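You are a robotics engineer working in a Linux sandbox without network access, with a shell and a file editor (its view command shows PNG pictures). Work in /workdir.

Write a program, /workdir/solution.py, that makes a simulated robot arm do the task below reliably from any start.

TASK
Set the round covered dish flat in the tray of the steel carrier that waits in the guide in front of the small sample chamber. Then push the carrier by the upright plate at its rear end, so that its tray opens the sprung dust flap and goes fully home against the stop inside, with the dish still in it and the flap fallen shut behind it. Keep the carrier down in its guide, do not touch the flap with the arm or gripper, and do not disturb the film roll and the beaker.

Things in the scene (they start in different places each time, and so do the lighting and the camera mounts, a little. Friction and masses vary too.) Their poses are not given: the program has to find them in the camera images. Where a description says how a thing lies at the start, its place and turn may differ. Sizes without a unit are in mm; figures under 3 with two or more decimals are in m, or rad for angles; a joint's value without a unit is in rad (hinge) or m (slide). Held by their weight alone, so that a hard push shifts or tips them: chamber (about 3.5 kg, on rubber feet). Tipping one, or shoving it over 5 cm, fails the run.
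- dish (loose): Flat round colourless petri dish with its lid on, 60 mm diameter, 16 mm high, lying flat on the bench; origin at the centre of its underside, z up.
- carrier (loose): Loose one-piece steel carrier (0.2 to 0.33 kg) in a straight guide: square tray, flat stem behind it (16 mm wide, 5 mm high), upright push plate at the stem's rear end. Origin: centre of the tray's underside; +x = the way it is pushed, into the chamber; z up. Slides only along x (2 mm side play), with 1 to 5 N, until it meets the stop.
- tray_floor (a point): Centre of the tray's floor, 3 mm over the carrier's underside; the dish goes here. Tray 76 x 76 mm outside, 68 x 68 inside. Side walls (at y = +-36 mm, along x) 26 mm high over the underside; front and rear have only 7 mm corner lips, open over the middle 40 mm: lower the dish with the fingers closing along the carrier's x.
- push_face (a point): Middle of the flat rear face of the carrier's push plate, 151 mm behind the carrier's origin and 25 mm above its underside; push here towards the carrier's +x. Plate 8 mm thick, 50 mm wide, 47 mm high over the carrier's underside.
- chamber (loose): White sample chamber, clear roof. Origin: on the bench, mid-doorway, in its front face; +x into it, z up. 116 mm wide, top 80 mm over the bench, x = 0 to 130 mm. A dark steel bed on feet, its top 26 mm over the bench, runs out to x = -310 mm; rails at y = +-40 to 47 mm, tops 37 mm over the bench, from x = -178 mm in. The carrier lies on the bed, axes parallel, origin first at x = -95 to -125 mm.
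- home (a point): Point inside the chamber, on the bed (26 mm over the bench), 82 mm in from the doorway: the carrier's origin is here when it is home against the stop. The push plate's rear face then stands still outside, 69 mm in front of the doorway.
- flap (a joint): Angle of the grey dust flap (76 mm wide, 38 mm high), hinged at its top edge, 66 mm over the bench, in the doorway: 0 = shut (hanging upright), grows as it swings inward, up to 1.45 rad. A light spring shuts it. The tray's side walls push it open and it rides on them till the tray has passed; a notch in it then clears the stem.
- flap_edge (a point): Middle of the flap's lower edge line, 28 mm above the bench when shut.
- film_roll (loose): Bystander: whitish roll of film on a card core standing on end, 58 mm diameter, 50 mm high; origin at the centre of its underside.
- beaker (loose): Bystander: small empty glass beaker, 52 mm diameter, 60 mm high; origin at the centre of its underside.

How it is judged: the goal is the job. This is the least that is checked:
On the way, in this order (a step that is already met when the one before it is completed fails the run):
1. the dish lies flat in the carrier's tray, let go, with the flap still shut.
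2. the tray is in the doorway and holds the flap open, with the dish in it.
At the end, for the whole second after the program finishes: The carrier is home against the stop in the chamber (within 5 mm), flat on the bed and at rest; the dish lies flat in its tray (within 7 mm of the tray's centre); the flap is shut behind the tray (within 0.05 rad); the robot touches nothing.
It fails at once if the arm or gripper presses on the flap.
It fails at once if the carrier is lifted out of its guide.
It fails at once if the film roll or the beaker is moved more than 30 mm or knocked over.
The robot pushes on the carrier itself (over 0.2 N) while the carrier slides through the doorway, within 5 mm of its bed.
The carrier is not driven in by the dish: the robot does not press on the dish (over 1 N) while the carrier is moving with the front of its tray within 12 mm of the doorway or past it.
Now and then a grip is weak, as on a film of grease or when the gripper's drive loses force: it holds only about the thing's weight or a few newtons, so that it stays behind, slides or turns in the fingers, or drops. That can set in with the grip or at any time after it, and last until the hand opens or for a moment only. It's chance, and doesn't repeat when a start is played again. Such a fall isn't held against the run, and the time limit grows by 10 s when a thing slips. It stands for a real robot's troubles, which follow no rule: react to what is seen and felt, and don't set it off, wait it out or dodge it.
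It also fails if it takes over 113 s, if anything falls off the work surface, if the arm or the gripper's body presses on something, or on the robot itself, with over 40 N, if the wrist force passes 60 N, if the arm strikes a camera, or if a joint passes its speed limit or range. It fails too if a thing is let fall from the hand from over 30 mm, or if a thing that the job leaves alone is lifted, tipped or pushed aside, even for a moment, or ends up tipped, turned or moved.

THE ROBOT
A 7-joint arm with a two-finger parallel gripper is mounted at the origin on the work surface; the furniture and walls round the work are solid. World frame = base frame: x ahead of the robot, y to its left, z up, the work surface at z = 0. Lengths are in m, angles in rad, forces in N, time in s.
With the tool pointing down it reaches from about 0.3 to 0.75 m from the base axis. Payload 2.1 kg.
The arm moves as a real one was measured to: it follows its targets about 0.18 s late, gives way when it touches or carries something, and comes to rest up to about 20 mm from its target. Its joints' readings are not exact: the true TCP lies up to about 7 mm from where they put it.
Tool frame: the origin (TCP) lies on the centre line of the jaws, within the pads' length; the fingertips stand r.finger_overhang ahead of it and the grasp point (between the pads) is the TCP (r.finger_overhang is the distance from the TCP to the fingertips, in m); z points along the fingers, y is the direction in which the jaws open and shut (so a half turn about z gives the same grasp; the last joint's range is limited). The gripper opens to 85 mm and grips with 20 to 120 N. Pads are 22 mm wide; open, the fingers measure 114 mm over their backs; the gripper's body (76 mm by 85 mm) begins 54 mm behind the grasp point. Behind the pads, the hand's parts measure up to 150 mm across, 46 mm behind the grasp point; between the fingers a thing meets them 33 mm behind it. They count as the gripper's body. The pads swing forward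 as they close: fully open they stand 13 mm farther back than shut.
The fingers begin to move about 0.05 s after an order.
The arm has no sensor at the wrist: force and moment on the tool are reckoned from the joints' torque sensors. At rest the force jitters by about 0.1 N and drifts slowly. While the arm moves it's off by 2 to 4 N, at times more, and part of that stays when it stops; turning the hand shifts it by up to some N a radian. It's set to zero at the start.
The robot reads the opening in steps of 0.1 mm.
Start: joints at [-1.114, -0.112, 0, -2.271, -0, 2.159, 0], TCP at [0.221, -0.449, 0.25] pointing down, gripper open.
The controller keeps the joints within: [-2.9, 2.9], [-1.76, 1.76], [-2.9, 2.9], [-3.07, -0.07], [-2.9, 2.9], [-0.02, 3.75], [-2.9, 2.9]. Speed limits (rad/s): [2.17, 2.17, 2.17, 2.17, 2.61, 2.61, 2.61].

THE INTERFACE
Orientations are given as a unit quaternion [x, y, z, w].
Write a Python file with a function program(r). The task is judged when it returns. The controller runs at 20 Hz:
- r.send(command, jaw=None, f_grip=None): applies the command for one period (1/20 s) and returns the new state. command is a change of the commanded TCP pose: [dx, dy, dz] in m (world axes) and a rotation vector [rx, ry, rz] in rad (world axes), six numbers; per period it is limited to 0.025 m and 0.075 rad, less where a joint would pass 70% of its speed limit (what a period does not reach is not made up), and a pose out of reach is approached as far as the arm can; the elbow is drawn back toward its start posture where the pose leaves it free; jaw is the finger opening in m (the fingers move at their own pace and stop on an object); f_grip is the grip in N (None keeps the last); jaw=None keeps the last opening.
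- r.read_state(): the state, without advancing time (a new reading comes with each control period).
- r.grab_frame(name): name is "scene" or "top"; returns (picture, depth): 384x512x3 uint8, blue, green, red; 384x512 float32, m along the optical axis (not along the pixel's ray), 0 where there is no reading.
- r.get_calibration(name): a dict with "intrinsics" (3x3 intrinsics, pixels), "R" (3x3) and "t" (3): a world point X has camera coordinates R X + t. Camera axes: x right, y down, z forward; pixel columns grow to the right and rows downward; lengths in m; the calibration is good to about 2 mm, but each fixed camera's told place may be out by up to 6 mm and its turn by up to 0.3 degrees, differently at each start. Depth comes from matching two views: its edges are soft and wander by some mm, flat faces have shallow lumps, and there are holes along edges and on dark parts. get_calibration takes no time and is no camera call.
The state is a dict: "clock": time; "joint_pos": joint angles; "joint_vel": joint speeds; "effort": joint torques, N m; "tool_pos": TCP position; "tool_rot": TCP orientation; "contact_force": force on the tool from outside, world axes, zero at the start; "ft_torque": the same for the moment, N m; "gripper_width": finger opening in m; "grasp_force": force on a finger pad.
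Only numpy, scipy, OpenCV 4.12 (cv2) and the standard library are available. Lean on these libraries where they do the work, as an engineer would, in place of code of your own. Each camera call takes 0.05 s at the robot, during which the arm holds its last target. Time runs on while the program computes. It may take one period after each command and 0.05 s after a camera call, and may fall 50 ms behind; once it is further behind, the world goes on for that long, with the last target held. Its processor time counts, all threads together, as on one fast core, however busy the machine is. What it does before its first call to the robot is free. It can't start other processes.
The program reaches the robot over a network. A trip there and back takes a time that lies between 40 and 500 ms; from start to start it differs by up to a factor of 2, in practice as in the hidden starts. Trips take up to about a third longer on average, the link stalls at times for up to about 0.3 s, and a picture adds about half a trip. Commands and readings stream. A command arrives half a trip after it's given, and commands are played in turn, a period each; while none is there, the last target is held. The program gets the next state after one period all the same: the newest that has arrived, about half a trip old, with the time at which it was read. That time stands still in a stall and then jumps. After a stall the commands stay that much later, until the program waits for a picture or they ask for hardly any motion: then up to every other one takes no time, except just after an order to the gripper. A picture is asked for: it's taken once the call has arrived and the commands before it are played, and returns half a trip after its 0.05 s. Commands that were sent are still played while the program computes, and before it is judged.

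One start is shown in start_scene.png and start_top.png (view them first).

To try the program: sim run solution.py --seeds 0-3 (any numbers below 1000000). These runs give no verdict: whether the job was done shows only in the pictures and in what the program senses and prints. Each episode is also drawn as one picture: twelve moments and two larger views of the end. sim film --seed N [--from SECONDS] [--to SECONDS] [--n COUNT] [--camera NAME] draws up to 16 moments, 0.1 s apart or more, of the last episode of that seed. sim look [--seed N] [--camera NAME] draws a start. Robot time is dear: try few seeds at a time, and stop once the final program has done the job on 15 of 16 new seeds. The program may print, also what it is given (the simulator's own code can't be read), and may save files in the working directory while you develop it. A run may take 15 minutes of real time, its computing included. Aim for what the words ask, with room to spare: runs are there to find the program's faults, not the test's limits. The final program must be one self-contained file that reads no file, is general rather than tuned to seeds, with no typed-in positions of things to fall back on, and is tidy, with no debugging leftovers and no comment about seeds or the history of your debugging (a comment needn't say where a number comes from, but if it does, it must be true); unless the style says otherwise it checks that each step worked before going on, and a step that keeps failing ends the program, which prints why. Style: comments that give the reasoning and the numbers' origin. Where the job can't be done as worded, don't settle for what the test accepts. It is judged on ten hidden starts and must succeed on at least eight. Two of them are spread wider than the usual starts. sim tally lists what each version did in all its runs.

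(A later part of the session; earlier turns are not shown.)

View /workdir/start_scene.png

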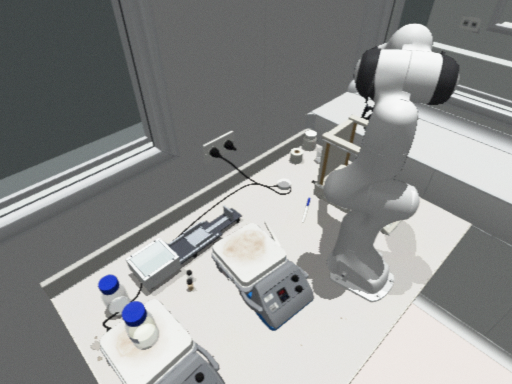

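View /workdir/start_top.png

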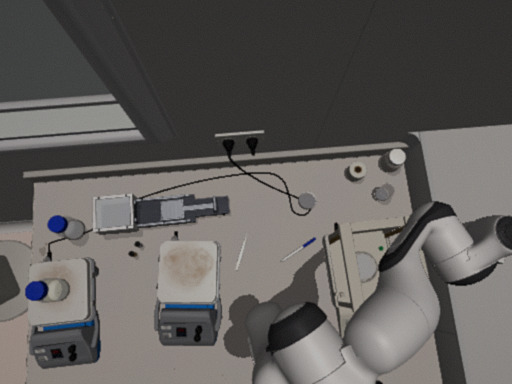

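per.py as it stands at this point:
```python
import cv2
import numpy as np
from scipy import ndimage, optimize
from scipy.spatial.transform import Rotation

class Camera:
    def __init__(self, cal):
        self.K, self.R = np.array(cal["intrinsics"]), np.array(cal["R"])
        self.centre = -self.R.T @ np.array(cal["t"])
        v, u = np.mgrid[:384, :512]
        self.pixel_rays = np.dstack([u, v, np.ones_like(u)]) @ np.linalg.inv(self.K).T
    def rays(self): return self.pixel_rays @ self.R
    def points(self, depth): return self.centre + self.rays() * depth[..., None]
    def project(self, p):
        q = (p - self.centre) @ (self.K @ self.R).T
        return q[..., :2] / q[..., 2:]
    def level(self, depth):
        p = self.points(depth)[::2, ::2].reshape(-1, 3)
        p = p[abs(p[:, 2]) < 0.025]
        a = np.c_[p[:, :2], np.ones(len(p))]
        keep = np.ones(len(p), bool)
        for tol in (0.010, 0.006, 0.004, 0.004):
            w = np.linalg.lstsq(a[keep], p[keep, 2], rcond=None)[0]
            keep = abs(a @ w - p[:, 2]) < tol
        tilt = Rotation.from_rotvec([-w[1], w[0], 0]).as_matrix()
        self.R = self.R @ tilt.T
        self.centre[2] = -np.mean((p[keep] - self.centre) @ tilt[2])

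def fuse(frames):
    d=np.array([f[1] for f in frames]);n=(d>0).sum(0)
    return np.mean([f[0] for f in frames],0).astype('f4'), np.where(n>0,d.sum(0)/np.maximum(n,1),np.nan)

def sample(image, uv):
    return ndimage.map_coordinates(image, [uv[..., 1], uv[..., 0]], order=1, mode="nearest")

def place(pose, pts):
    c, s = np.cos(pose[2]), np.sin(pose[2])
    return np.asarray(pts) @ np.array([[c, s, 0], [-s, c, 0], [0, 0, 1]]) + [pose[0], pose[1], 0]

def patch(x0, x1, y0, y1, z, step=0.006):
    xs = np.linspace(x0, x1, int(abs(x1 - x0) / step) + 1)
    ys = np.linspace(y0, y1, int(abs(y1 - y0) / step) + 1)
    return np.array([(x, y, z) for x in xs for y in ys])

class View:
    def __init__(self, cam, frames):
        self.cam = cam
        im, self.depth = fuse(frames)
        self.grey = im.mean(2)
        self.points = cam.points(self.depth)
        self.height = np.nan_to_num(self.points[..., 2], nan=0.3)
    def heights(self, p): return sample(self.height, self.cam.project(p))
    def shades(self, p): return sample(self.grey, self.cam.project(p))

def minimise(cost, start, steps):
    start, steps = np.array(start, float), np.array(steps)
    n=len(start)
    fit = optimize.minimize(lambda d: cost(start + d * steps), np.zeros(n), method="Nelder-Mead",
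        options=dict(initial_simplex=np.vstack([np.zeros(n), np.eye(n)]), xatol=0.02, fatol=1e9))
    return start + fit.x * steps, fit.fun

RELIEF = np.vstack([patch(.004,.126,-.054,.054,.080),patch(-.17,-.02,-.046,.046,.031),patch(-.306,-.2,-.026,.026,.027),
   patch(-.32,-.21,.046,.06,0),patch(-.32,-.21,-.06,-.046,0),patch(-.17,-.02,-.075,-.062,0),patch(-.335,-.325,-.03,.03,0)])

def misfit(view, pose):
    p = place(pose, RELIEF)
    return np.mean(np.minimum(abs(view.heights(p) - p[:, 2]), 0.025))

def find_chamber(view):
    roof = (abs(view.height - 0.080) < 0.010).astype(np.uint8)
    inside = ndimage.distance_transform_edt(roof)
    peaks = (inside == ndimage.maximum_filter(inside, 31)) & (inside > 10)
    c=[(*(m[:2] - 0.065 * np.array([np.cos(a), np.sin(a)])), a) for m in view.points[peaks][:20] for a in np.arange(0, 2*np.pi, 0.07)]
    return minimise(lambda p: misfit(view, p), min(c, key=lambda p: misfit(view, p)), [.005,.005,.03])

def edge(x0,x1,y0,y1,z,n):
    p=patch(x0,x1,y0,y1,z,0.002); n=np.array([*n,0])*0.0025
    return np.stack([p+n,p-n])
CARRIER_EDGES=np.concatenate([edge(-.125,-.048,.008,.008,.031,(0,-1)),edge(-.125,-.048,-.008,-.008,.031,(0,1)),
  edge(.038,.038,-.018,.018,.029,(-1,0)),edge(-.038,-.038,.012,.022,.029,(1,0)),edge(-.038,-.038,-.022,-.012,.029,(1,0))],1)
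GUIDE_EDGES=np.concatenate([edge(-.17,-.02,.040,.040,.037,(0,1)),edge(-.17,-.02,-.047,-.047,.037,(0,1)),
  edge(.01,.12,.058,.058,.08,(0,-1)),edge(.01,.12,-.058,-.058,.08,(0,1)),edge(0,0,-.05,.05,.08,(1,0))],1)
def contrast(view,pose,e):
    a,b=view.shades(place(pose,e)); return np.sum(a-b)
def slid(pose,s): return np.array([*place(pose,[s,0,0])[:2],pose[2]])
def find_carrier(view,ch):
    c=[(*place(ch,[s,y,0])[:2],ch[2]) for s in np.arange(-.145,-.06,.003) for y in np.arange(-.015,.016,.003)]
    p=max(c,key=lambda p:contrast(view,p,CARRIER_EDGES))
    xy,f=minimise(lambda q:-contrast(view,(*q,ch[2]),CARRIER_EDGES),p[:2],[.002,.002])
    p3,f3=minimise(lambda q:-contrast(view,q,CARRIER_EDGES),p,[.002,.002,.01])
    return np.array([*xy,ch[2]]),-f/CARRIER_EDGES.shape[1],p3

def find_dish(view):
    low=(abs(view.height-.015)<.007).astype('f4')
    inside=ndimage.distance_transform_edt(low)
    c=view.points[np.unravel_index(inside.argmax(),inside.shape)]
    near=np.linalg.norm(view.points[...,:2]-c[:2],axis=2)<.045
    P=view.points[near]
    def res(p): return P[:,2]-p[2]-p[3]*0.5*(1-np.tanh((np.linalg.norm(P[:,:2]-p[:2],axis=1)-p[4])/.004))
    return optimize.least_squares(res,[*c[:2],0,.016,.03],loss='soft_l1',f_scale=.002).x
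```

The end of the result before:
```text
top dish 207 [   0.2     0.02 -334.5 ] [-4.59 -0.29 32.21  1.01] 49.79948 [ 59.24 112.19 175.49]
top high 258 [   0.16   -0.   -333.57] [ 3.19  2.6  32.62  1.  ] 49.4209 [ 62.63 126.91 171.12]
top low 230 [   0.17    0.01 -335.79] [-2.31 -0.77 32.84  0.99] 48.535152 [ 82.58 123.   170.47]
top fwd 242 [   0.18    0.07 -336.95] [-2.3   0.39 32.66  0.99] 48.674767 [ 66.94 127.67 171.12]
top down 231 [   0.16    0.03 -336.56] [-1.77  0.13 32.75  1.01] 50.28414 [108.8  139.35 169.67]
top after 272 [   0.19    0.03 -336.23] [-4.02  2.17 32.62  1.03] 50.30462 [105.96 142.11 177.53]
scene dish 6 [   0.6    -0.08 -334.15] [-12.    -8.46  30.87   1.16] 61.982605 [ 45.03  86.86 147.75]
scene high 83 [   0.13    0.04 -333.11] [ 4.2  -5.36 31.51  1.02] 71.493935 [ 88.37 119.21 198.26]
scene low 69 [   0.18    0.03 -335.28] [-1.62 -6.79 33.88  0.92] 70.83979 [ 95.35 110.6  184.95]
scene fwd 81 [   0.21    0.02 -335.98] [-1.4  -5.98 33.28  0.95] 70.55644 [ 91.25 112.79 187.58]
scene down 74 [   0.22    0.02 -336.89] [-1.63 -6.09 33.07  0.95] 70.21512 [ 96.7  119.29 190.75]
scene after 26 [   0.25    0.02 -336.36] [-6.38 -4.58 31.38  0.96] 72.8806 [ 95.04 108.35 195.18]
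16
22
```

```bash
cd /workdir; cat > solution.py <<'E'
"""Set the petri dish in the carrier's tray and push the carrier home into the chamber.

The dish has only 4 mm of room on each side of the tray, while camera and arm are each out by
up to 7 mm. Three things close that gap:
  * everything is measured with the top camera, also the arm itself (by the dark cap on its
    wrist), so that the camera's error cancels and the arm's is taken out;
  * an integrator trims away the error that joint friction leaves;
  * the dish enters the tray tilted, so that its own side leads it past the wall, and turns
    flat between the pads as it meets the floor.

Units are m, rad, N and s. Sizes are from the task description unless marked as measured.
"""
from collections import deque, namedtuple

import cv2
import numpy as np
from scipy import ndimage, optimize
from scipy.spatial import cKDTree
from scipy.spatial.transform import Rotation

DT = 0.05
UP = np.array([0.0, 0.0, 1.0])

DISH_RADIUS, DISH_HEIGHT = 0.030, 0.016
BED_Z, FLOOR_Z, WALL_Z, PLATE_Z = 0.026, 0.029, 0.052, 0.073   # heights over the bench
PLATE_BEHIND = 0.151        # push face behind the tray's centre
HOME = 0.082                # tray's centre inside the doorway when it is home
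PAD_HALF_WIDTH = 0.011

# The fixed furniture leaves a free lane along y: hotplate and balance end at x = 0.33, plugs
# and window frame begin at 0.55 (measured in the depth pictures). The hand travels in the lane
# and makes its large turns at the hub, where the lane is widest.
LANE_X = 0.42
TRAVEL_Z = 0.115            # the tilted dish then passes some 15 mm over the push plate
HUB = np.array([LANE_X, -0.05, 0.125])
OVER_BALANCE_Z = 0.40       # the balance beside the start pose is 0.32 high (measured)

# The TCP is put this far over the dish's underside. On a 60 mm dish the fingertips stand about
# 14 mm ahead of it, so the lowest corner of a leaning pad keeps 2 to 3 mm off the ground.
GRASP_HEIGHT = 0.0195
GRIP_FORCE = 40.0           # in a trial, some 3 N on the rim turned the dish in this grip
OPENING = 0.080
# Tilted by 20 degrees the dish is 61.9 mm wide in the 68 mm tray, and its low side is a ramp
# 5.5 mm wide. The middle of the resulting 11.6 mm window lies 2.8 mm towards the low side.
ENTRY_TILT = np.radians(20)
ENTRY_SHIFT = 0.0028

Dish = namedtuple("Dish", "base normal")        # centre of the underside; unit normal
Grasp = namedtuple("Grasp", "pos turn entry_turn low_side")


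class StepFailed(Exception):
    """A step did not work; the message says why."""


# ------------------------------------------------------------------------------------ geometry

def unit(v):
    return v / np.linalg.norm(v, axis=-1, keepdims=True)


def heading(yaw):
    return np.array([np.cos(yaw), np.sin(yaw), 0.0])


def at_height(pos, z):
    return np.array([pos[0], pos[1], z])


def place(pose, points):
    """World coordinates of points given in a frame (x, y, yaw) that lies on the bench."""
    axes = np.array([heading(pose[2]), heading(pose[2] + np.pi / 2), UP])
    return np.asarray(points) @ axes + at_height(pose, 0.0)


def slid(pose, along, across=0.0):
    return np.array([*place(pose, [along, across, 0.0])[:2], pose[2]])


def local(pose, point):
    """Inverse of place()."""
    return place((0.0, 0.0, -pose[2]), point - at_height(pose, 0.0))


def orientation(turn):
    """Tool orientation of turn = (lean to +x, lean to +y, yaw); zero is straight down.

    Turns are interpolated number by number. The yaw is never wrapped, so the last joint always
    goes the way round that its range allows.
    """
    turn = np.asarray(turn, float)
    lean = Rotation.from_rotvec(np.cross(UP, turn * [1, 1, 0]))
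    return lean * Rotation.from_rotvec(turn * UP) * Rotation.from_quat([1, 0, 0, 0])


def leaning(yaw, lean):
    """The turn that leans the hand about its closing axis, towards the tool's +x."""
    return lean * heading(yaw) + yaw * UP


def outward_yaw(guide):
    """Direction across the guide that points away from the robot."""
    across = heading(guide[2] + np.pi / 2)
    across *= np.sign(across[:2] @ guide[:2])
    return np.arctan2(across[1], across[0])


def minimise(cost, start, steps):
    """Nelder-Mead from start, with first steps of the given sizes."""
    start, steps, n = np.array(start, float), np.array(steps), len(start)
    options = dict(initial_simplex=np.vstack([np.zeros(n), np.eye(n)]), xatol=0.02, fatol=np.inf)
    fit = optimize.minimize(lambda d: cost(start + d * steps), np.zeros(n),
                            method="Nelder-Mead", options=options)
    return start + fit.x * steps


# ---------------------------------------------------------------------------------- perception

class Camera:
    def __init__(self, r, name):
        calibration = r.get_calibration(name)
        self.r, self.name, self.levelled = r, name, False
        self.K, self.R = np.array(calibration["intrinsics"]), np.array(calibration["R"])
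        self.centre = -self.R.T @ np.array(calibration["t"])
        v, u = np.mgrid[:384, :512]
        self.pixel_rays = np.dstack([u, v, np.ones_like(u)]) @ np.linalg.inv(self.K).T

    def points(self, depth):
        return self.centre + self.pixel_rays @ self.R * depth[..., None]

    def project(self, points):
        p = (points - self.centre) @ (self.K @ self.R).T
        return p[..., :2] / p[..., 2:]

    def level(self, depth):
        """Take out the errors of height and tilt: the bench is known to be the plane z = 0."""
        p = self.points(depth)[::2, ::2].reshape(-1, 3)
        p = p[abs(p[:, 2]) < 0.025]
        basis = np.c_[p[:, :2], np.ones(len(p))]
        on_bench = np.ones(len(p), bool)
        for tolerance in (0.010, 0.006, 0.004, 0.004):
            plane = np.linalg.lstsq(basis[on_bench], p[on_bench, 2], rcond=None)[0]
            on_bench = abs(basis @ plane - p[:, 2]) < tolerance
        fix = Rotation.from_rotvec([-plane[1], plane[0], 0]).as_matrix()
        self.R = self.R @ fix.T
        self.centre[2] = -np.mean((p[on_bench] - self.centre) @ fix[2])
        self.levelled = True

    def look(self, count=1):
        """The mean of several frames, which lessens depth noise and fills holes."""
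        pictures, depths = map(np.array, zip(*[self.r.grab_frame(self.name) for _ in range(count)]))
        readings = (depths > 0).sum(0)
        depth = np.where(readings > 0, depths.sum(0) / np.maximum(readings, 1), np.nan)
        if not self.levelled:
            self.level(depth)
        return View(self, pictures.mean((0, 3)), self.points(depth))


class View:
    """One look: the grey value, world point and height of every pixel."""

    def __init__(self, camera, grey, points):
        self.camera, self.grey, self.points = camera, grey, points
        holes = np.isnan(points[..., 2])
        nearest = ndimage.distance_transform_edt(holes, return_distances=False, return_indices=True)
        self.height = points[..., 2][tuple(nearest)]

    def sample(self, image, points):
        uv = self.camera.project(points)
        return ndimage.map_coordinates(image, [uv[..., 1], uv[..., 0]], order=1, mode="nearest")

    def misfit(self, pose, relief):
        """Mean height error of a model's surface points, each capped against outliers."""
        p = place(pose, relief)
        return np.mean(np.minimum(abs(self.sample(self.height, p) - p[:, 2]), 0.025))

    def contrast(self, pose, edges):
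        """Mean step in grey across a model's edges."""
        bright, dark = self.sample(self.grey, place(pose, edges))
        return np.mean(bright - dark)


def patch(x0, x1, y0, y1, z, step=0.006):
    xs = np.linspace(x0, x1, int(abs(x1 - x0) / step) + 1)
    ys = np.linspace(y0, y1, int(abs(y1 - y0) / step) + 1)
    return np.array([(x, y, z) for x in xs for y in ys])


def edge(x0, x1, y0, y1, z, bright_side):
    """Pairs of points, about 3/4 of a pixel to the bright and to the dark side of an edge."""
    points, step = patch(x0, x1, y0, y1, z, 0.002), 0.0025 * np.array([*bright_side, 0])
    return np.stack([points + step, points - step])


def mirrored(points):
    return np.concatenate([points, points * [1, -1, 1]], axis=-2)


# Roof, wide and narrow part of the bed (the latter measured), and bare bench round them.
GUIDE_RELIEF = mirrored(np.vstack([
    patch(0.004, 0.126, 0.003, 0.054, 0.080), patch(-0.17, -0.02, 0.003, 0.046, 0.031),
    patch(-0.306, -0.20, 0.003, 0.026, 0.027), patch(-0.32, -0.21, 0.046, 0.060, 0.0),
    patch(-0.17, -0.02, 0.068, 0.075, 0.0), patch(-0.335, -0.325, 0.003, 0.03, 0.0)]))
# The white roof frame and the steel rails and carrier are brighter than what lies beside them.
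GUIDE_EDGES = mirrored(np.hstack([
    edge(0.01, 0.12, 0.058, 0.058, 0.080, (0, -1)), edge(0.0, 0.0, 0.0, 0.05, 0.080, (1, 0)),
    edge(-0.17, -0.02, 0.047, 0.047, 0.037, (0, -1)), edge(-0.17, -0.02, 0.040, 0.040, 0.037, (0, 1))]))
STEM_EDGES = mirrored(edge(-0.125, -0.048, 0.008, 0.008, 0.031, (0, -1)))
CARRIER_EDGES = np.hstack([STEM_EDGES, mirrored(np.hstack([
    edge(0.038, 0.038, 0.001, 0.018, FLOOR_Z, (-1, 0)), edge(-0.038, -0.038, 0.012, 0.022, FLOOR_Z, (1, 0))]))])
PLATE_TOP = patch(-0.147, -0.147, -0.018, 0.018, PLATE_Z, 0.003)
PLATE_EDGES = mirrored(edge(-0.143, -0.143, 0.012, 0.022, PLATE_Z, (-1, 0)))


def find_guide(view):
    """The chamber's pose, roughly: the relief is tried at every roof-high plateau."""
    inside = ndimage.distance_transform_edt(abs(view.height - 0.080) < 0.010)
    peaks = (inside == ndimage.maximum_filter(inside, 31)) & (inside > 10) & ~np.isnan(view.points[..., 2])
    poses = [slid((*roof[:2], yaw), -0.065) for roof in view.points[peaks][:20]
             for yaw in np.arange(-np.pi, np.pi, 0.07)]
    if not poses:
        raise StepFailed("the chamber is not in sight")
    pose = min(poses, key=lambda p: view.misfit(p, GUIDE_RELIEF))
    pose = minimise(lambda p: view.misfit(p, GUIDE_RELIEF), pose, [0.005, 0.005, 0.03])
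    if view.misfit(pose, GUIDE_RELIEF) > 0.008:     # true fits gave 3 to 4 mm
        raise StepFailed("nothing in sight has the shape of the chamber and its bed")
    return pose


def find_carrier(view, guide):
    """Poses of the chamber and of the waiting carrier, from edges in the colour picture, which
    are much sharper than those in the depth."""
    tries = [slid(guide, x, y) for x in np.arange(-0.150, -0.060, 0.003) for y in (-0.003, 0.0, 0.003)]
    carrier = max(tries, key=lambda p: view.contrast(p, CARRIER_EDGES))
    slide = local(guide, at_height(carrier, 0.0))[0]

    def cost(p):    # fitted as one, the long guide and the stem give the yaw a long baseline
        return -2 * view.contrast(p[:3], GUIDE_EDGES) - view.contrast(slid(p[:3], p[3]), CARRIER_EDGES)

    *guide, slide = minimise(cost, [*slid(carrier, -slide), slide], [0.002, 0.002, 0.01, 0.002])
    across = minimise(lambda y: -view.contrast(slid(guide, slide, y[0]), STEM_EDGES), [0.0], [0.001])[0]
    # The carrier has side play, but the stem alone is coarse at 3.4 mm a pixel: meet half way.
    carrier = slid(guide, slide, across / 2)
    if view.contrast(carrier, CARRIER_EDGES) < 10:   # true fits gave 40 grey levels and more
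        raise StepFailed("the carrier is not in sight in its guide")
    return np.array(guide), carrier


def gap_to_home(view, guide):
    """How far the carrier is short of home, by its push plate, which stays outside."""
    guide = minimise(lambda p: -view.contrast(p, GUIDE_EDGES), guide, [0.002, 0.002, 0.005])
    rough = max(np.arange(-0.13, HOME + 0.02, 0.002),
                key=lambda x: view.sample(view.height, place(slid(guide, x), PLATE_TOP)).mean())
    return HOME - max(rough + np.arange(-0.006, 0.006, 0.0005),
                      key=lambda x: view.contrast(slid(guide, x), PLATE_EDGES))


def fit_dish(view, ground, seed):
    """Fit a soft-edged disc, which may be tilted, to the heights round the point seed.
    Returns None unless it has the dish's size and explains the heights."""
    near = np.linalg.norm(view.points[..., :2] - seed[:2], axis=2) < 0.045
    near &= view.height < seed[2] + 0.04
    eye, z, below = view.camera.centre, view.height[near], ground[near]
    rays = view.points[near] - eye

    def residuals(p):
        top, normal, radius = p[:3], unit(np.array([p[3], p[4], 1.0])), p[5]
        lid = eye + rays * ((top - eye) @ normal / (rays @ normal))[:, None]
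        # Seen aslant, the soft outline is half way up the near side and at the top of the far
        # side: on average a quarter of the height under the lid.
        middle = top - normal * DISH_HEIGHT / 4
        hit = eye + rays * ((middle - eye) @ normal / (rays @ normal))[:, None]
        cover = 0.5 - 0.5 * np.tanh((np.linalg.norm(hit - middle, axis=1) - radius) / 0.004)
        return below + (lid[:, 2] - below) * cover - z

    if near.sum() < 300:        # the full circle has about 500 pixels: something hides it
        return None
    fit = optimize.least_squares(residuals, [*seed, 0, 0, DISH_RADIUS], loss="soft_l1", f_scale=0.002,
                                 x_scale=[1, 1, 1, 30, 30, 1], max_nfev=30)
    if abs(fit.x[5] - DISH_RADIUS) > 0.005 or np.mean(abs(fit.fun)) > 0.0035:
        return None
    normal = unit(np.array([*fit.x[3:5], 1.0]))
    if normal[2] > np.cos(np.radians(8)):       # the depth's lumps alone mimic a few degrees
        normal = UP
    base = fit.x[:3] - normal * DISH_HEIGHT
    return Dish(at_height(base, 0.0) if base[2] < 0.004 else base, normal)


def find_dish(view, ground, max_rise):
    """The dish: a disc that stands up to max_rise over the height picture ground. Or None."""
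    rise, reach = view.height - ground, np.linalg.norm(view.points[..., :2], axis=2)
    raised = (rise > 0.007) & (rise < max_rise) & (view.height < 0.10)
    inside = ndimage.distance_transform_edt(raised)
    peaks = (inside >= ndimage.maximum_filter(inside, 9) - 0.5) & (inside > 4.5) & (reach > 0.25) & (reach < 0.8)
    for seed in view.points[peaks][np.argsort(-inside[peaks])][:12]:
        dish = fit_dish(view, ground, seed)
        if dish:
            return dish
    return None


# The wrist's dark cap lies on the tool axis and does not turn with the last joint. Measured in
# the pictures and against a touch of the bench: radius, distance behind the TCP, and slope.
CAP_RADIUS, CAP_BEHIND, CAP_SLOPE = 0.0326, 0.337, 0.176


def find_arm_error(view, state):
    """Where the camera sees the arm, less where the joints put it; None if the cap is hidden."""
    link = Rotation.from_quat(state["tool_rot"]) * Rotation.from_rotvec(-state["joint_pos"][6] * UP)
    told = state["tool_pos"] - CAP_BEHIND * link.apply(UP)
    axes = link.apply([[1, 0, CAP_SLOPE], [0, 1, 0]])
    normal = unit(np.cross(*axes))
    angles = np.linspace(0, 2 * np.pi, 60, endpoint=False)
    circle = np.c_[np.cos(angles), np.sin(angles)] @ axes

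    def rim_steps(centre):
        return (view.sample(view.grey, centre + (CAP_RADIUS + 0.002) * circle)
                - view.sample(view.grey, centre + (CAP_RADIUS - 0.002) * circle))

    def cost(shift):    # the root keeps the faint part of the rim from being outvoted
        return -np.sqrt(np.maximum(rim_steps(centre + shift @ axes), 0) + 5).sum()

    centre = told
    for reach in (0.018, 0.003):    # the depth gives the cap's plane, the colour its place in it
        offsets = view.points - centre
        on_cap = np.linalg.norm(offsets, axis=2) < 0.024
        if on_cap.sum() < 30:
            return None
        ray = unit(centre - view.camera.centre)
        centre = centre + ray * np.median(offsets[on_cap] @ normal) / (ray @ normal)
        shifts = patch(-reach, reach, -reach, reach, 0.0, 0.003)[:, :2]
        centre = centre + minimise(cost, min(shifts, key=cost), [0.001, 0.001]) @ axes
    if np.mean(rim_steps(centre) > 10) < 0.45 or np.linalg.norm(centre - told) > 0.022:
        return None
    return centre - told


# ------------------------------------------------------------------------------ grasp planning

# The open hand as balls (x, y, z, radius) in the tool frame. Those of the wrist, and of the
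# handle that sticks out from it, are measured in the depth pictures.
HAND_BALLS = np.array(
    [(x, side * y, z, radius) for side in (-1, 1) for x, y, z, radius in
     [(-0.005, 0.048, 0.0, 0.008), (0.005, 0.048, 0.0, 0.008), (0, 0.050, -0.022, 0.015),
      (0, 0.057, -0.046, 0.020), (0, 0.040, -0.075, 0.025)]]
    + [(0, 0, z, 0.046) for z in (-0.10, -0.15, -0.20, -0.25, -0.30)] + [(0.048, 0.048, -0.18, 0.036)])
# The arm's links (Franka dimensions, which reproduce the start pose): shoulder height, upper
# arm, forearm, the forearm's bend against its joint axis, and the wrist's two offsets.
SHOULDER, UPPER_ARM, FOREARM, FOREARM_BEND, WRIST_OFFSET, TOOL_LENGTH = 0.333, 0.3266, 0.3928, 0.2117, 0.088, 0.2614


def arm_balls(positions, turns):
    """Balls that cover hand, wrist and forearm at each pose, with the elbow upright as the
    controller keeps it. Also says whether the wrist's joints are comfortable at all poses."""
    axes = orientation(turns).as_matrix()
    tool_z = axes[..., 2]
    top = positions - TOOL_LENGTH * tool_z
    link = unit(top * [1, 1, 0])
    for _ in range(4):          # the wrist's centre and the forearm's direction depend on each other
        wrist = top - WRIST_OFFSET * link
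        radial, span = unit(wrist * [1, 1, 0]), np.linalg.norm(wrist - SHOULDER * UP, axis=1)
        corner = np.arccos(np.clip((FOREARM**2 + span**2 - UPPER_ARM**2) / (2 * FOREARM * span), -1, 1))
        pitch = np.arcsin((wrist[:, 2] - SHOULDER) / span) - corner - FOREARM_BEND
        forearm = np.cos(pitch)[:, None] * radial + np.sin(pitch)[:, None] * UP
        bend = forearm - np.sum(forearm * tool_z, 1, keepdims=True) * tool_z
        link = unit(bend)
    left = np.cross(link, tool_z)
    last_joint = np.arctan2(link[:, 1], link[:, 0]) - turns[:, 2]
    # Keep off the last joint's stop at 2.9, and off the straight wrist, where joints 5 and 7 spin.
    comfortable = np.all(abs(last_joint) < 2.55) and np.all(np.sum(bend * radial, 1) > 0.15)
    links = np.stack([wrist, wrist + 0.07 * left, wrist - 0.09 * forearm + 0.06 * left,
                      wrist - 0.16 * forearm, wrist - 0.25 * forearm], 1)
    hand = positions[:, None] + HAND_BALLS[:, :3] @ axes.transpose(0, 2, 1)
    return np.hstack([hand, links]), np.r_[HAND_BALLS[:, 3], 0.062, 0.055, 0.055, 0.060, 0.060], comfortable


def obstacle_points(views, dish, state):
    """What the cameras see at the start, without the bench, the dish and the robot."""
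    p = np.vstack([view.points.reshape(-1, 3) for view in views])
    p = p[(p[:, 2] > 0.012) & (p[:, 2] < 0.55) & (p[:, 0] > 0.15) & (p[:, 0] < 0.65) & (abs(p[:, 1]) < 0.8)]
    robot = (np.linalg.norm(p[:, :2] - state["tool_pos"][:2], axis=1) < 0.10) | ((p[:, 2] > 0.35) & (p[:, 0] < LANE_X))
    p = p[~robot & (np.linalg.norm(p - dish.base, axis=1) > 0.05)]
    # Stray points at depth edges have few neighbours.
    p = p[np.isfinite(cKDTree(p).query(p, k=[6], distance_upper_bound=0.012)[0][:, 0])]
    # Sides turned from the cameras are unseen, so things are continued downward. The soft depth
    # shows the beaker's thin rim about 12 mm too low, so low things are also continued upward.
    standing = p[p[:, 0] < 0.53]
    p = np.vstack([p, p[(p[:, 2] > 0.03) & (p[:, 2] < 0.06)] + 0.012 * UP]
                  + [standing - drop * UP for drop in (0.02, 0.04, 0.07)])
    cells = np.round(p / 0.005).astype(int)
    return p[np.unique(cells @ [1, 1000, 1000000], return_index=True)[1]]


def route(goal):
    """Way points from the hub to the travel height over goal. Plugs stick out of the wall
    beside the hub, so a goal beyond them is reached by keeping to the lane."""
    beyond = [np.array([LANE_X, goal[1] - 0.05, TRAVEL_Z])] if goal[1] > HUB[1] + 0.10 else []
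    return beyond + [at_height(goal, TRAVEL_Z)]


def plan_grasp(dish, carrier, obstacles):
    """The grasp that keeps the arm clearest, both at the dish and later at the tray.

    The hand leans about its closing axis. That takes the wrist away from the balance or the
    wall, and once the hand is stood nearly upright over the tray, the dish has its entry tilt.
    """
    tray_yaw = outward_yaw(carrier)
    in_tray = np.linalg.norm(dish.base[:2] - carrier[:2]) < 0.025
    # In the tray the fingers have to go through its open ends, whatever the soft depth says.
    yaws = [tray_yaw] if in_tray else np.arange(-3.2, 2.4, 0.15)
    tree = cKDTree(obstacles[obstacles[:, 2] > dish.base[2] + (0.045 if in_tray else 0.012)])
    high_tree = cKDTree(obstacles[obstacles[:, 2] > 0.09])

    def clearance(among, positions, turns):
        centres, radii, comfortable = arm_balls(np.array(positions), np.array(turns))
        if not comfortable:
            return -1.0
        return min(np.min(among.query(centres, distance_upper_bound=0.085)[0] - radii), 0.022)

    pos = dish.base + GRASP_HEIGHT * dish.normal
    way = [HUB] + route(pos)
    way = [*way, *np.linspace(way[-2], way[-1], 5)[1:-1], pos + 0.03 * UP, pos]
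    best_score, best_room, best = -np.inf, -np.inf, None
    for lean in np.radians([0, 10, 15, 20, 25, -10, -20, -25]):
        tilt = -ENTRY_TILT if lean >= 0 else ENTRY_TILT
        entry_turn = leaning(tray_yaw, lean + tilt)
        at_tray = [at_height(carrier, z) for z in (0.05, 0.08, TRAVEL_Z)]
        tray_room = clearance(high_tree, at_tray, [entry_turn] * 3)
        for yaw in yaws:
            turn = leaning(yaw, lean) + dish.normal * [1, 1, 0]
            room = min(tray_room, clearance(tree, way, [turn] * len(way)))
            # With room to spare, prefer an upright hand at the tray, and little turning on the
            # way: errors common to grasp and release then cancel.
            score = room - 0.02 * abs(lean + tilt) - 0.002 * abs(yaw - tray_yaw)
            if score > best_score:
                best_score, best_room = score, room
                best = Grasp(pos, turn, entry_turn, np.sign(tilt) * heading(tray_yaw))
    if best_room < -0.006:      # the balls and the soft depth are together about that much too fat
        raise StepFailed("the hand has no room to grasp the dish")
    return best


# -------------------------------------------------------------------------------------- motion

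class Arm:
    """Moves the TCP in the top camera's coordinates."""

    def __init__(self, r, state, lag):
        self.r, self.state, self.lag = r, state, lag
        self.error = np.zeros(3)        # seen position less read position
        self.trim = np.zeros(3)         # added to the target against friction and sag
        self.target, self.sent = np.array(state["tool_pos"]), np.array(state["tool_pos"])
        tool_x = Rotation.from_quat(state["tool_rot"]).apply([1, 0, 0])
        self.turn = np.arctan2(tool_x[1], tool_x[0]) * UP
        self.recent = deque([self.target], maxlen=round(lag / DT) + 1)

    @property
    def pos(self):
        return self.state["tool_pos"] + self.error

    @property
    def rot(self):
        return Rotation.from_quat(self.state["tool_rot"])

    @property
    def force(self):
        return np.array(self.state["contact_force"])

    def step(self, target, turn=None, trimmed=np.eye(3), **grip):
        """One period. Friction leaves the arm up to 10 mm off, so while it moves slowly the
        error against the target of one lag ago is integrated, in the directions trimmed."""
        turn = self.turn if turn is None else turn
        self.recent.append(target)
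        if np.linalg.norm(np.diff(self.recent, axis=0), axis=1).max() < 0.06 * DT:
            # A loop that is all delay is stable up to a gain of 1.57 / lag.
            self.trim += 0.7 / self.lag * DT * trimmed @ (self.recent[0] - self.pos)
            self.trim = np.clip(self.trim, -0.02, 0.02)
        command = target - self.error + self.trim
        rotation = (orientation(turn) * orientation(self.turn).inv()).as_rotvec()
        self.state = self.r.send([*(command - self.sent), *rotation], **grip)
        self.target, self.turn, self.sent = target, turn, command

    def move(self, goal, turn=None, speed=0.25, stop=None, steady=False, **options):
        """Go straight to goal, easing in and out unless steady. False if stop() cut it short."""
        start, start_turn = self.target, self.turn
        turn = start_turn if turn is None else turn
        # A mean 0.8 rad/s peaks at 1.26, under the controller's 1.5 rad/s.
        seconds = max(np.linalg.norm(goal - start) / speed, np.linalg.norm(turn - start_turn) / 0.8,
                      DT if steady else 0.5)
        for share in np.linspace(0, 1, int(np.ceil(seconds / DT)) + 1)[1:]:
            share = share if steady else 0.5 - 0.5 * np.cos(np.pi * share)
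            if speed > 0.1:     # the trim belongs to one place and direction of motion
                self.trim *= 0.9
            self.step(start + share * (goal - start), start_turn + share * (turn - start_turn), **options)
            if stop and stop():
                return False
        return True

    def hold(self, seconds, until=None, trimmed=np.zeros((3, 3)), **grip):
        """Keep the target for a time; True if until() ended the wait."""
        for _ in range(round(seconds / DT)):
            self.step(self.target, trimmed=trimmed, **grip)
            if until and until():
                return True
        return False

    def rest(self):
        """Wait until the commands are played and the arm has stopped."""
        self.hold(self.lag)
        self.hold(1.0, until=lambda: np.abs(self.state["joint_vel"]).max() < 0.03)

    def settle(self, tolerance, stop=None):
        """Trim until the arm has been at its target for a few periods, for 2.5 s at the most."""
        misses = deque([np.inf] * 4, maxlen=4)

        def done():
            misses.append(np.linalg.norm(self.pos - self.target))
            return max(misses) < tolerance or (stop and stop())

        self.hold(2.5, until=done, trimmed=np.eye(3))

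    def give_way(self, direction):
        """Stop pressing along a direction: aim where the arm actually is."""
        self.trim -= direction * (self.trim @ direction)
        self.step(self.target + direction * ((self.pos - self.target) @ direction), trimmed=np.zeros((3, 3)))

    def set_jaw(self, width):
        """Order the fingers and wait until they have stopped."""
        self.hold(self.lag + 0.1, jaw=width, f_grip=GRIP_FORCE)
        widths = deque([np.inf] * 4, maxlen=4)

        def stopped():
            widths.append(self.state["gripper_width"])
            return np.ptp(widths) < 0.0003 and (abs(widths[-1] - width) < 0.003 or self.state["grasp_force"] > 0)

        self.hold(1.0, until=stopped)

    def calibrate(self, camera):
        """Measure the arm's error here. If the cap is hidden, the last measurement stands."""
        self.rest()
        view = camera.look()
        self.hold(2 * DT)
        error = find_arm_error(view, self.state)
        if error is None:
            print("the wrist's cap is hidden; keeping the last calibration")
            return
        self.target = self.target + error - self.error
        self.recent.extend([self.target] * self.recent.maxlen)
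        self.error = error

    def is_empty(self):
        """The fingers keep closing once the dish is gone. Gripped, it reads 58 mm."""
        return not 0.050 < self.state["gripper_width"] < 0.066


def without(direction):
    """Projection that leaves out one direction."""
    return np.eye(3) - np.outer(direction, direction)


# ------------------------------------------------------------------------------------- the job

class Job:
    def __init__(self, r):
        self.top, scene = Camera(r, "top"), Camera(r, "scene")
        start = r.read_state()
        view, side_view = self.top.look(3), scene.look()
        # A picture takes 0.05 s and one and a half trips. From a command to the reading of its
        # effect is one trip, the arm's 0.18 s and about a period.
        trip = ((r.read_state()["clock"] - start["clock"]) / 3.7 - 0.05) / 1.5
        self.arm = Arm(r, r.read_state(), lag=float(np.clip(trip, 0.04, 0.7)) + 0.25)

        self.guide, self.carrier = find_carrier(view, find_guide(view))
        self.dish = find_dish(view, np.zeros_like(view.height), 0.024)
        if self.dish is None:
            raise StepFailed("the dish is not in sight")
        self.obstacles = obstacle_points([view, side_view], self.dish, start)
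        # The scene without the dish, against which it is found again wherever it gets to.
        under_dish = np.linalg.norm(view.points[..., :2] - self.dish.base[:2], axis=2) < 0.045
        under_dish = cv2.morphologyEx(under_dish.astype(np.uint8), cv2.MORPH_CLOSE, np.ones((3, 3))) > 0
        self.ground = np.where(under_dish & (view.height < 0.025), 0.0, view.height)
        self.aim_along = 0.0        # correction along the guide, learnt from a miss

        # For the push the pads' edges face the plate and the wrist's handle faces the robot. The
        # hand leans 10 degrees away from the wall's plugs, and 8 degrees back, so that only the
        # fingertips touch, low down, where they cannot pitch the carrier up.
        self.forward = heading(self.guide[2])
        outward = outward_yaw(self.guide)
        self.push_turn = (outward - np.pi / 2) * UP - np.radians(10) * heading(outward) - np.radians(8) * self.forward

    def run(self):
        arm, grasp = self.arm, plan_grasp(self.dish, self.carrier, self.obstacles)
        arm.move(at_height(arm.target, OVER_BALANCE_Z), jaw=OPENING)
        arm.move(at_height(HUB, OVER_BALANCE_Z), grasp.turn * UP, speed=0.28)
        for _ in range(4):
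            try:
                self.set_down(grasp, self.pick_up(grasp))
            except StepFailed as trouble:
                print(f"{arm.state['clock']:.0f} s: {trouble}")
            if self.look_for_dish():
                break
            grasp = plan_grasp(self.dish, self.carrier, self.obstacles)
        else:
            raise StepFailed("the dish is not in the tray after four tries")
        for extra_force in (5.0, 9.0):
            self.push(extra_force)
            gap = gap_to_home(self.top.look(), self.guide)
            if gap < 0.004:
                print(f"{arm.state['clock']:.0f} s: the carrier is home (gap seen: {1000 * gap:.1f} mm)")
                return
            self.carrier = slid(self.guide, HOME - gap)
        raise StepFailed(f"the carrier stays {1000 * gap:.0f} mm short of home")

    def to_hub(self, turn, stop=None):
        """Straight up, back along the route, and only then turn the hand."""
        arm = self.arm
        way = [*route(arm.target)[::-1], HUB] if np.linalg.norm(arm.target[:2] - HUB[:2]) > 0.01 else []
        return (all(arm.move(point, speed=0.12 if i == 0 else 0.25, stop=stop) for i, point in enumerate(way))
                and arm.move(HUB, turn, stop=stop))

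    def pick_up(self, grasp):
        """Grasp the dish; returns its centre in the tool frame."""
        arm = self.arm
        arm.move(HUB, grasp.turn, jaw=OPENING)
        for point in route(grasp.pos):
            arm.move(point)
        arm.move(at_height(grasp.pos, 0.085), speed=0.1)
        arm.calibrate(self.top)
        # The force reading is off by up to 4 N in motion, so 8 N is a sure touch.
        free = arm.force[2]

        def blocked():
            return arm.force[2] - free > 8.0

        arm.move(grasp.pos + 0.025 * UP, speed=0.035)
        if arm.move(grasp.pos, speed=0.018, steady=True, stop=blocked):
            arm.settle(0.0018, stop=blocked)
        if arm.pos[2] - grasp.pos[2] > 0.006:
            raise StepFailed("a finger met something on the way down to the dish")
        arm.set_jaw(0.0)
        if arm.is_empty():
            raise StepFailed("the fingers did not close on the dish")
        # Closing has centred the dish between the pads; otherwise it is where it was seen.
        centre = self.dish.base + self.dish.normal * DISH_HEIGHT / 2
        return arm.rot.inv().apply(centre - arm.pos) * [1, 0, 1]

    def set_down(self, grasp, in_hand):
        """Carry the dish over, lower it tilted into the tray, press it flat and let go."""
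        arm, tray = self.arm, place(self.carrier, [self.aim_along, 0.0, 0.0])

        def tcp_for(z):     # with the dish's centre at height z on its line of entry
            return at_height(tray, z) + ENTRY_SHIFT * grasp.low_side - orientation(grasp.entry_turn).apply(in_hand)

        # The tilted dish's lowest corner is 18 mm under its centre.
        hover, brink, flat = tcp_for(0.085), tcp_for(WALL_Z + 0.022), tcp_for(FLOOR_Z + DISH_HEIGHT / 2)
        carried = (self.to_hub(grasp.entry_turn, stop=arm.is_empty)
                   and all(arm.move(point, stop=arm.is_empty) for point in route(hover)[:-1])
                   and arm.move(hover + 0.008 * UP, speed=0.1, stop=arm.is_empty))
        if carried:
            arm.calibrate(self.top)
            arm.move(brink, speed=0.018, steady=True, stop=arm.is_empty)
            arm.settle(0.0012, stop=arm.is_empty)
        if arm.is_empty():
            raise StepFailed("the dish slipped out of the fingers")

        free = arm.force[2]

        def seated():
            return arm.force[2] - free > 9.0 or arm.is_empty()

        # No sideways trim between the walls: pushing on one with 6 N could roll the carrier over.
        # The arm gives about 1 mm per N, so the target goes 6 mm past the flat position.
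        no_trim = np.zeros((3, 3))
        if arm.move(flat - 0.006 * UP, speed=0.016, steady=True, stop=seated, trimmed=no_trim):
            arm.hold(arm.lag + 0.2, until=seated)
        # The high edge may have come down on the other wall: slide it off towards the low side.
        if arm.pos[2] - flat[2] > 0.005 and not arm.is_empty():
            arm.move(arm.target + 0.005 * grasp.low_side, speed=0.01, steady=True, trimmed=no_trim)
            arm.hold(arm.lag + 0.2)
        arm.give_way(UP)
        arm.move(arm.target - ENTRY_SHIFT * grasp.low_side, speed=0.01, steady=True, trimmed=no_trim)
        arm.hold(0.2)
        arm.set_jaw(OPENING)

    def look_for_dish(self):
        """Withdraw and find the dish; True if it lies well in the tray."""
        arm = self.arm
        # The wrist hides the bench under it: look from the hub for a dish near the tray, and
        # from further along the lane for one that was lost early.
        lookouts = [HUB, HUB + [0, 0.20, 0.03], HUB + [0, 0.42, 0.03]]
        if arm.target[1] < HUB[1] + 0.15:
            lookouts = lookouts[1:] + lookouts[:1]
        if arm.state["gripper_width"] < OPENING - 0.005:
            arm.set_jaw(OPENING)
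        self.to_hub(self.push_turn)
        for lookout in lookouts:
            if lookout is not HUB or np.any(arm.target != HUB):
                arm.move(lookout)
            arm.hold(0.2)
            view = self.top.look(2)
            dish = find_dish(view, self.ground, 0.06)
            if dish:
                break
        else:
            raise StepFailed("the dish is lost from sight")
        self.dish = dish
        if lookout is HUB:
            self.guide, self.carrier = find_carrier(view, self.guide)
        along, across, z = local(self.carrier, dish.base)
        flat = dish.normal is UP and abs(z - FLOOR_Z) < 0.004 and np.hypot(along, across) < 0.015
        print(f"{arm.state['clock']:.0f} s: dish {1000 * along:.1f} mm along and {1000 * across:.1f} mm "
              f"across from the tray's centre, {'flat in' if flat else 'not in'} the tray")
        # 7 mm are allowed. The walls keep it within 4 mm across, which leaves 5.7 mm along.
        if flat and abs(along) < 0.0045:
            return True
        if flat:
            self.aim_along -= along / 2     # half, as part of a miss is chance
        if lookout is not HUB:
            arm.move(HUB)
        return False

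    def push(self, extra_force):
        """Push the carrier with closed fingers until it is felt to meet the stop, and withdraw."""
        arm, forward = self.arm, self.forward
        # The leading corner of the fingertips touches the plate just under its middle.
        pose = orientation(self.push_turn)
        corner = pose.apply([0, 0, arm.r.finger_overhang]) + PAD_HALF_WIDTH * forward
        touch = place(self.carrier, [-PLATE_BEHIND, 0.0, BED_Z + 0.022]) - corner
        # Sinking 4 mm on the way, the fingers' friction holds the carrier down in its guide.
        home = place(self.guide, [HOME - PLATE_BEHIND, 0.0, BED_Z + 0.018]) - corner
        start = touch - 0.022 * forward
        arm.move(HUB, self.push_turn, jaw=0.0)
        for point in route(start):
            arm.move(point)
        arm.move(start + 0.02 * UP, speed=0.07)
        arm.move(start, speed=0.02, steady=True)
        arm.settle(0.003)

        free, drags = arm.force @ forward, []

        def drag():
            return free - arm.force @ forward

        def jammed():       # sliding takes 5 N at the most, and the flap a little more
            drags.append(drag())
            return drags[-1] > 16.0

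        sideways = without(forward)
        if (home - touch) @ forward > 0.02:
            arm.move(touch, speed=0.02, steady=True, trimmed=sideways)
            sliding = arm.move(home - 0.008 * forward, speed=0.04, steady=True, stop=jammed, trimmed=sideways)
            limit = max(np.median(drags), 3.0) + extra_force
        else:
            sliding, limit = True, 5.0 + extra_force

        # Creep on until the arm stalls against a force: with the lag it adds some 5 N more,
        # which is well short of shifting the 3.5 kg chamber on its rubber feet.
        def at_stop():
            return drag() > limit and (home - arm.pos) @ forward < 0.008 or drag() > 18.0

        if sliding:
            arm.move(home + 0.028 * forward, speed=0.010, steady=True, stop=at_stop, trimmed=sideways)
        arm.hold(0.2)
        arm.give_way(forward)
        arm.move(arm.target - 0.025 * forward, speed=0.04, trimmed=sideways)
        self.to_hub(self.push_turn)
        arm.hold(0.2)


def program(r):
    try:
        Job(r).run()
    except StepFailed as trouble:
        print(f"Stopped: {trouble}")
E
cat > off.py <<'E'
import pickle,glob,time,sys
import solution as s, numpy as np
np.set_printoptions(precision=3,suppress=True,linewidth=200)
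class R:
    def __init__(s,o):s.o=o;s.i=0
    def get_calibration(s,n):return s.o[n+'_cal']
    def read_state(s):return dict(s.o['state'],clock=s.i*.4)
    def grab_frame(s,n):s.i+=1;return s.o[n][s.i%len(s.o[n])]
for f in sorted(glob.glob('data/*.pkl')):
    o=pickle.load(open(f,'rb'));t=time.process_time()
    try:
        j=s.Job(R(o));t1=time.process_time();g=s.plan_grasp(j.dish,j.carrier,j.obstacles)
    except s.StepFailed as e:print(f,e);continue
    t2=time.process_time()
    way=np.array([g.pos,g.pos+.03*s.UP,s.at_height(g.pos,.115)]);c,r,ok=s.arm_balls(way,np.array([g.turn]*3));d=s.cKDTree(j.obstacles[j.obstacles[:,2]>.012]).query(c)[0]-r
    way=np.array([s.at_height(j.carrier,z) for z in(.05,.1)]);c,r,ok=s.arm_balls(way,np.array([g.entry_turn]*2));d2=s.cKDTree(j.obstacles[j.obstacles[:,2]>.09]).query(c)[0]-r
    print(f[5:],j.guide,s.local(j.guide,s.at_height(j.carrier,0))[:2]*1e3,j.dish.base,np.degrees(g.turn).round(),np.degrees(g.entry_turn).round(),'room %.0f/%d %.0f/%d'%(d.min()*1e3,d.min(0).argmin(),d2.min()*1e3,d2.min(0).argmin()),'%.2f %.2f'%(t1-t,t2-t1))
E
OMP_NUM_THREADS=1 OPENBLAS_NUM_THREADS=1 python3 off.py
```

```text
c0.pkl [0.483 0.361 1.605] [-120.957   -0.062] [ 0.417 -0.16   0.   ] [20.  2.  6.] [0. 0. 2.] room 28/2 25/15 0.34 0.15
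c1.pkl [0.439 0.424 1.532] [-105.482   -0.047] [ 0.495 -0.253  0.   ] [-9. -5. 32.] [10. -0. -2.] room 22/3 27/14 0.30 0.30
c12101.pkl [0.473 0.395 1.647] [-104.33    0.07] [ 0.395 -0.175  0.   ] [20.  2.  6.] [0. 0. 4.] room 39/5 23/15 0.31 0.15
c12829.pkl [0.443 0.446 1.525] [-118.958   -0.156] [ 0.412 -0.332  0.   ] [15. 13. 40.] [ 0. -0. -3.] room 21/10 54/15 0.33 0.29
c2.pkl [0.436 0.352 1.654] [-114.679   -0.156] [ 0.425 -0.278  0.   ] [20.  2.  6.] [0. 0. 5.] room 22/14 63/15 0.31 0.16
c23581.pkl [0.422 0.44  1.597] [-110.19    -0.086] [ 0.422 -0.439  0.   ] [13. 15. 49.] [0. 0. 2.] room 12/8 59/15 0.30 0.23
c26975.pkl [0.438 0.365 1.555] [-121.638   -0.086] [ 0.401 -0.3    0.   ] [20. -1. -3.] [ 0. -0. -1.] room 31/8 70/15 0.33 0.17
c3.pkl [0.483 0.431 1.519] [-99.815  -0.125] [ 0.409 -0.29   0.   ] [ 13.  -7. -29.] [-5.  0. -3.] room 23/16 29/15 0.30 0.32
c33308.pkl [0.438 0.341 1.596] [-106.418   -0.102] [ 0.501 -0.208  0.   ] [-18.  -8.  23.] [0. 0. 1.] room 31/16 57/15 0.32 0.19
c4.pkl [0.472 0.378 1.561] [-122.341   -0.039] [ 0.401 -0.214  0.   ] [ 20.  -4. -11.] [ 0. -0. -1.] room 19/10 45/15 0.33 0.27
c44095.pkl [0.481 0.353 1.542] [-113.553   -0.062] [ 0.456 -0.114  0.   ] [-15. -13.  40.] [ 0. -0. -2.] room 25/1 35/15 0.31 0.17
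c45125.pkl [0.437 0.317 1.609] [-110.611    0.148] [ 0.432 -0.368  0.   ] [15.  1.  6.] [-5. -0.  2.] room 24/15 55/15 0.30 0.22
c5.pkl [0.456 0.348 1.527] [-105.163   -0.023] [ 0.498 -0.185  0.   ] [-10.   0.  -3.] [10. -0. -3.] room 29/8 29/14 0.33 0.28
c51015.pkl [0.452 0.364 1.532] [-105.282   -0.062] [ 0.403 -0.263  0.   ] [ 14. -14. -46.] [ 0. -0. -2.] room 15/0 61/15 0.33 0.17
c52319.pkl [0.457 0.437 1.533] [-105.099   -0.078] [ 0.442 -0.401  0.   ] [15.  1.  6.] [-5.  0. -2.] room 20/8 54/15 0.29 0.22
c53246.pkl [0.469 0.444 1.571] [-105.321   -0.078] [ 0.418 -0.288  0.   ] [14.  6. 23.] [-5. -0.  0.] room 20/8 36/15 0.31 0.27
c55041.pkl [0.473 0.435 1.574] [-123.981   -0.148] [ 0.428 -0.324  0.   ] [10.  1.  6.] [-10.  -0.   0.] room 23/8 42/15 0.29 0.17
c56112.pkl [0.459 0.409 1.534] [-94.77   -0.008] [ 0.389 -0.212  0.   ] [ 20.  -4. -11.] [ 0. -0. -2.] room 29/10 37/15 0.29 0.29
c86680.pkl [0.447 0.346 1.533] [-114.585   -0.016] [ 0.413 -0.267  0.   ] [ 12.  -9. -37.] [-5.  0. -2.] room 24/4 69/15 0.29 0.16
c89553.pkl [0.487 0.441 1.541] [-109.581   -0.031] [ 0.455 -0.263  0.   ] [  9.  -3. -20.] [-10.   0.  -2.] room 15/8 36/15 0.29 0.17
c90758.pkl [0.471 0.323 1.574] [-119.343   -0.234] [ 0.397 -0.448  0.   ] [16. 19. 49.] [5. 0. 0.] room 4/18 10/15 0.31 0.28
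c98433.pkl [0.485 0.406 1.529] [-106.585   -0.055] [ 0.486 -0.257  0.   ] [  0.   0. -29.] [-20.   1.  -2.] room 28/8 71/15 0.30 0.30
```

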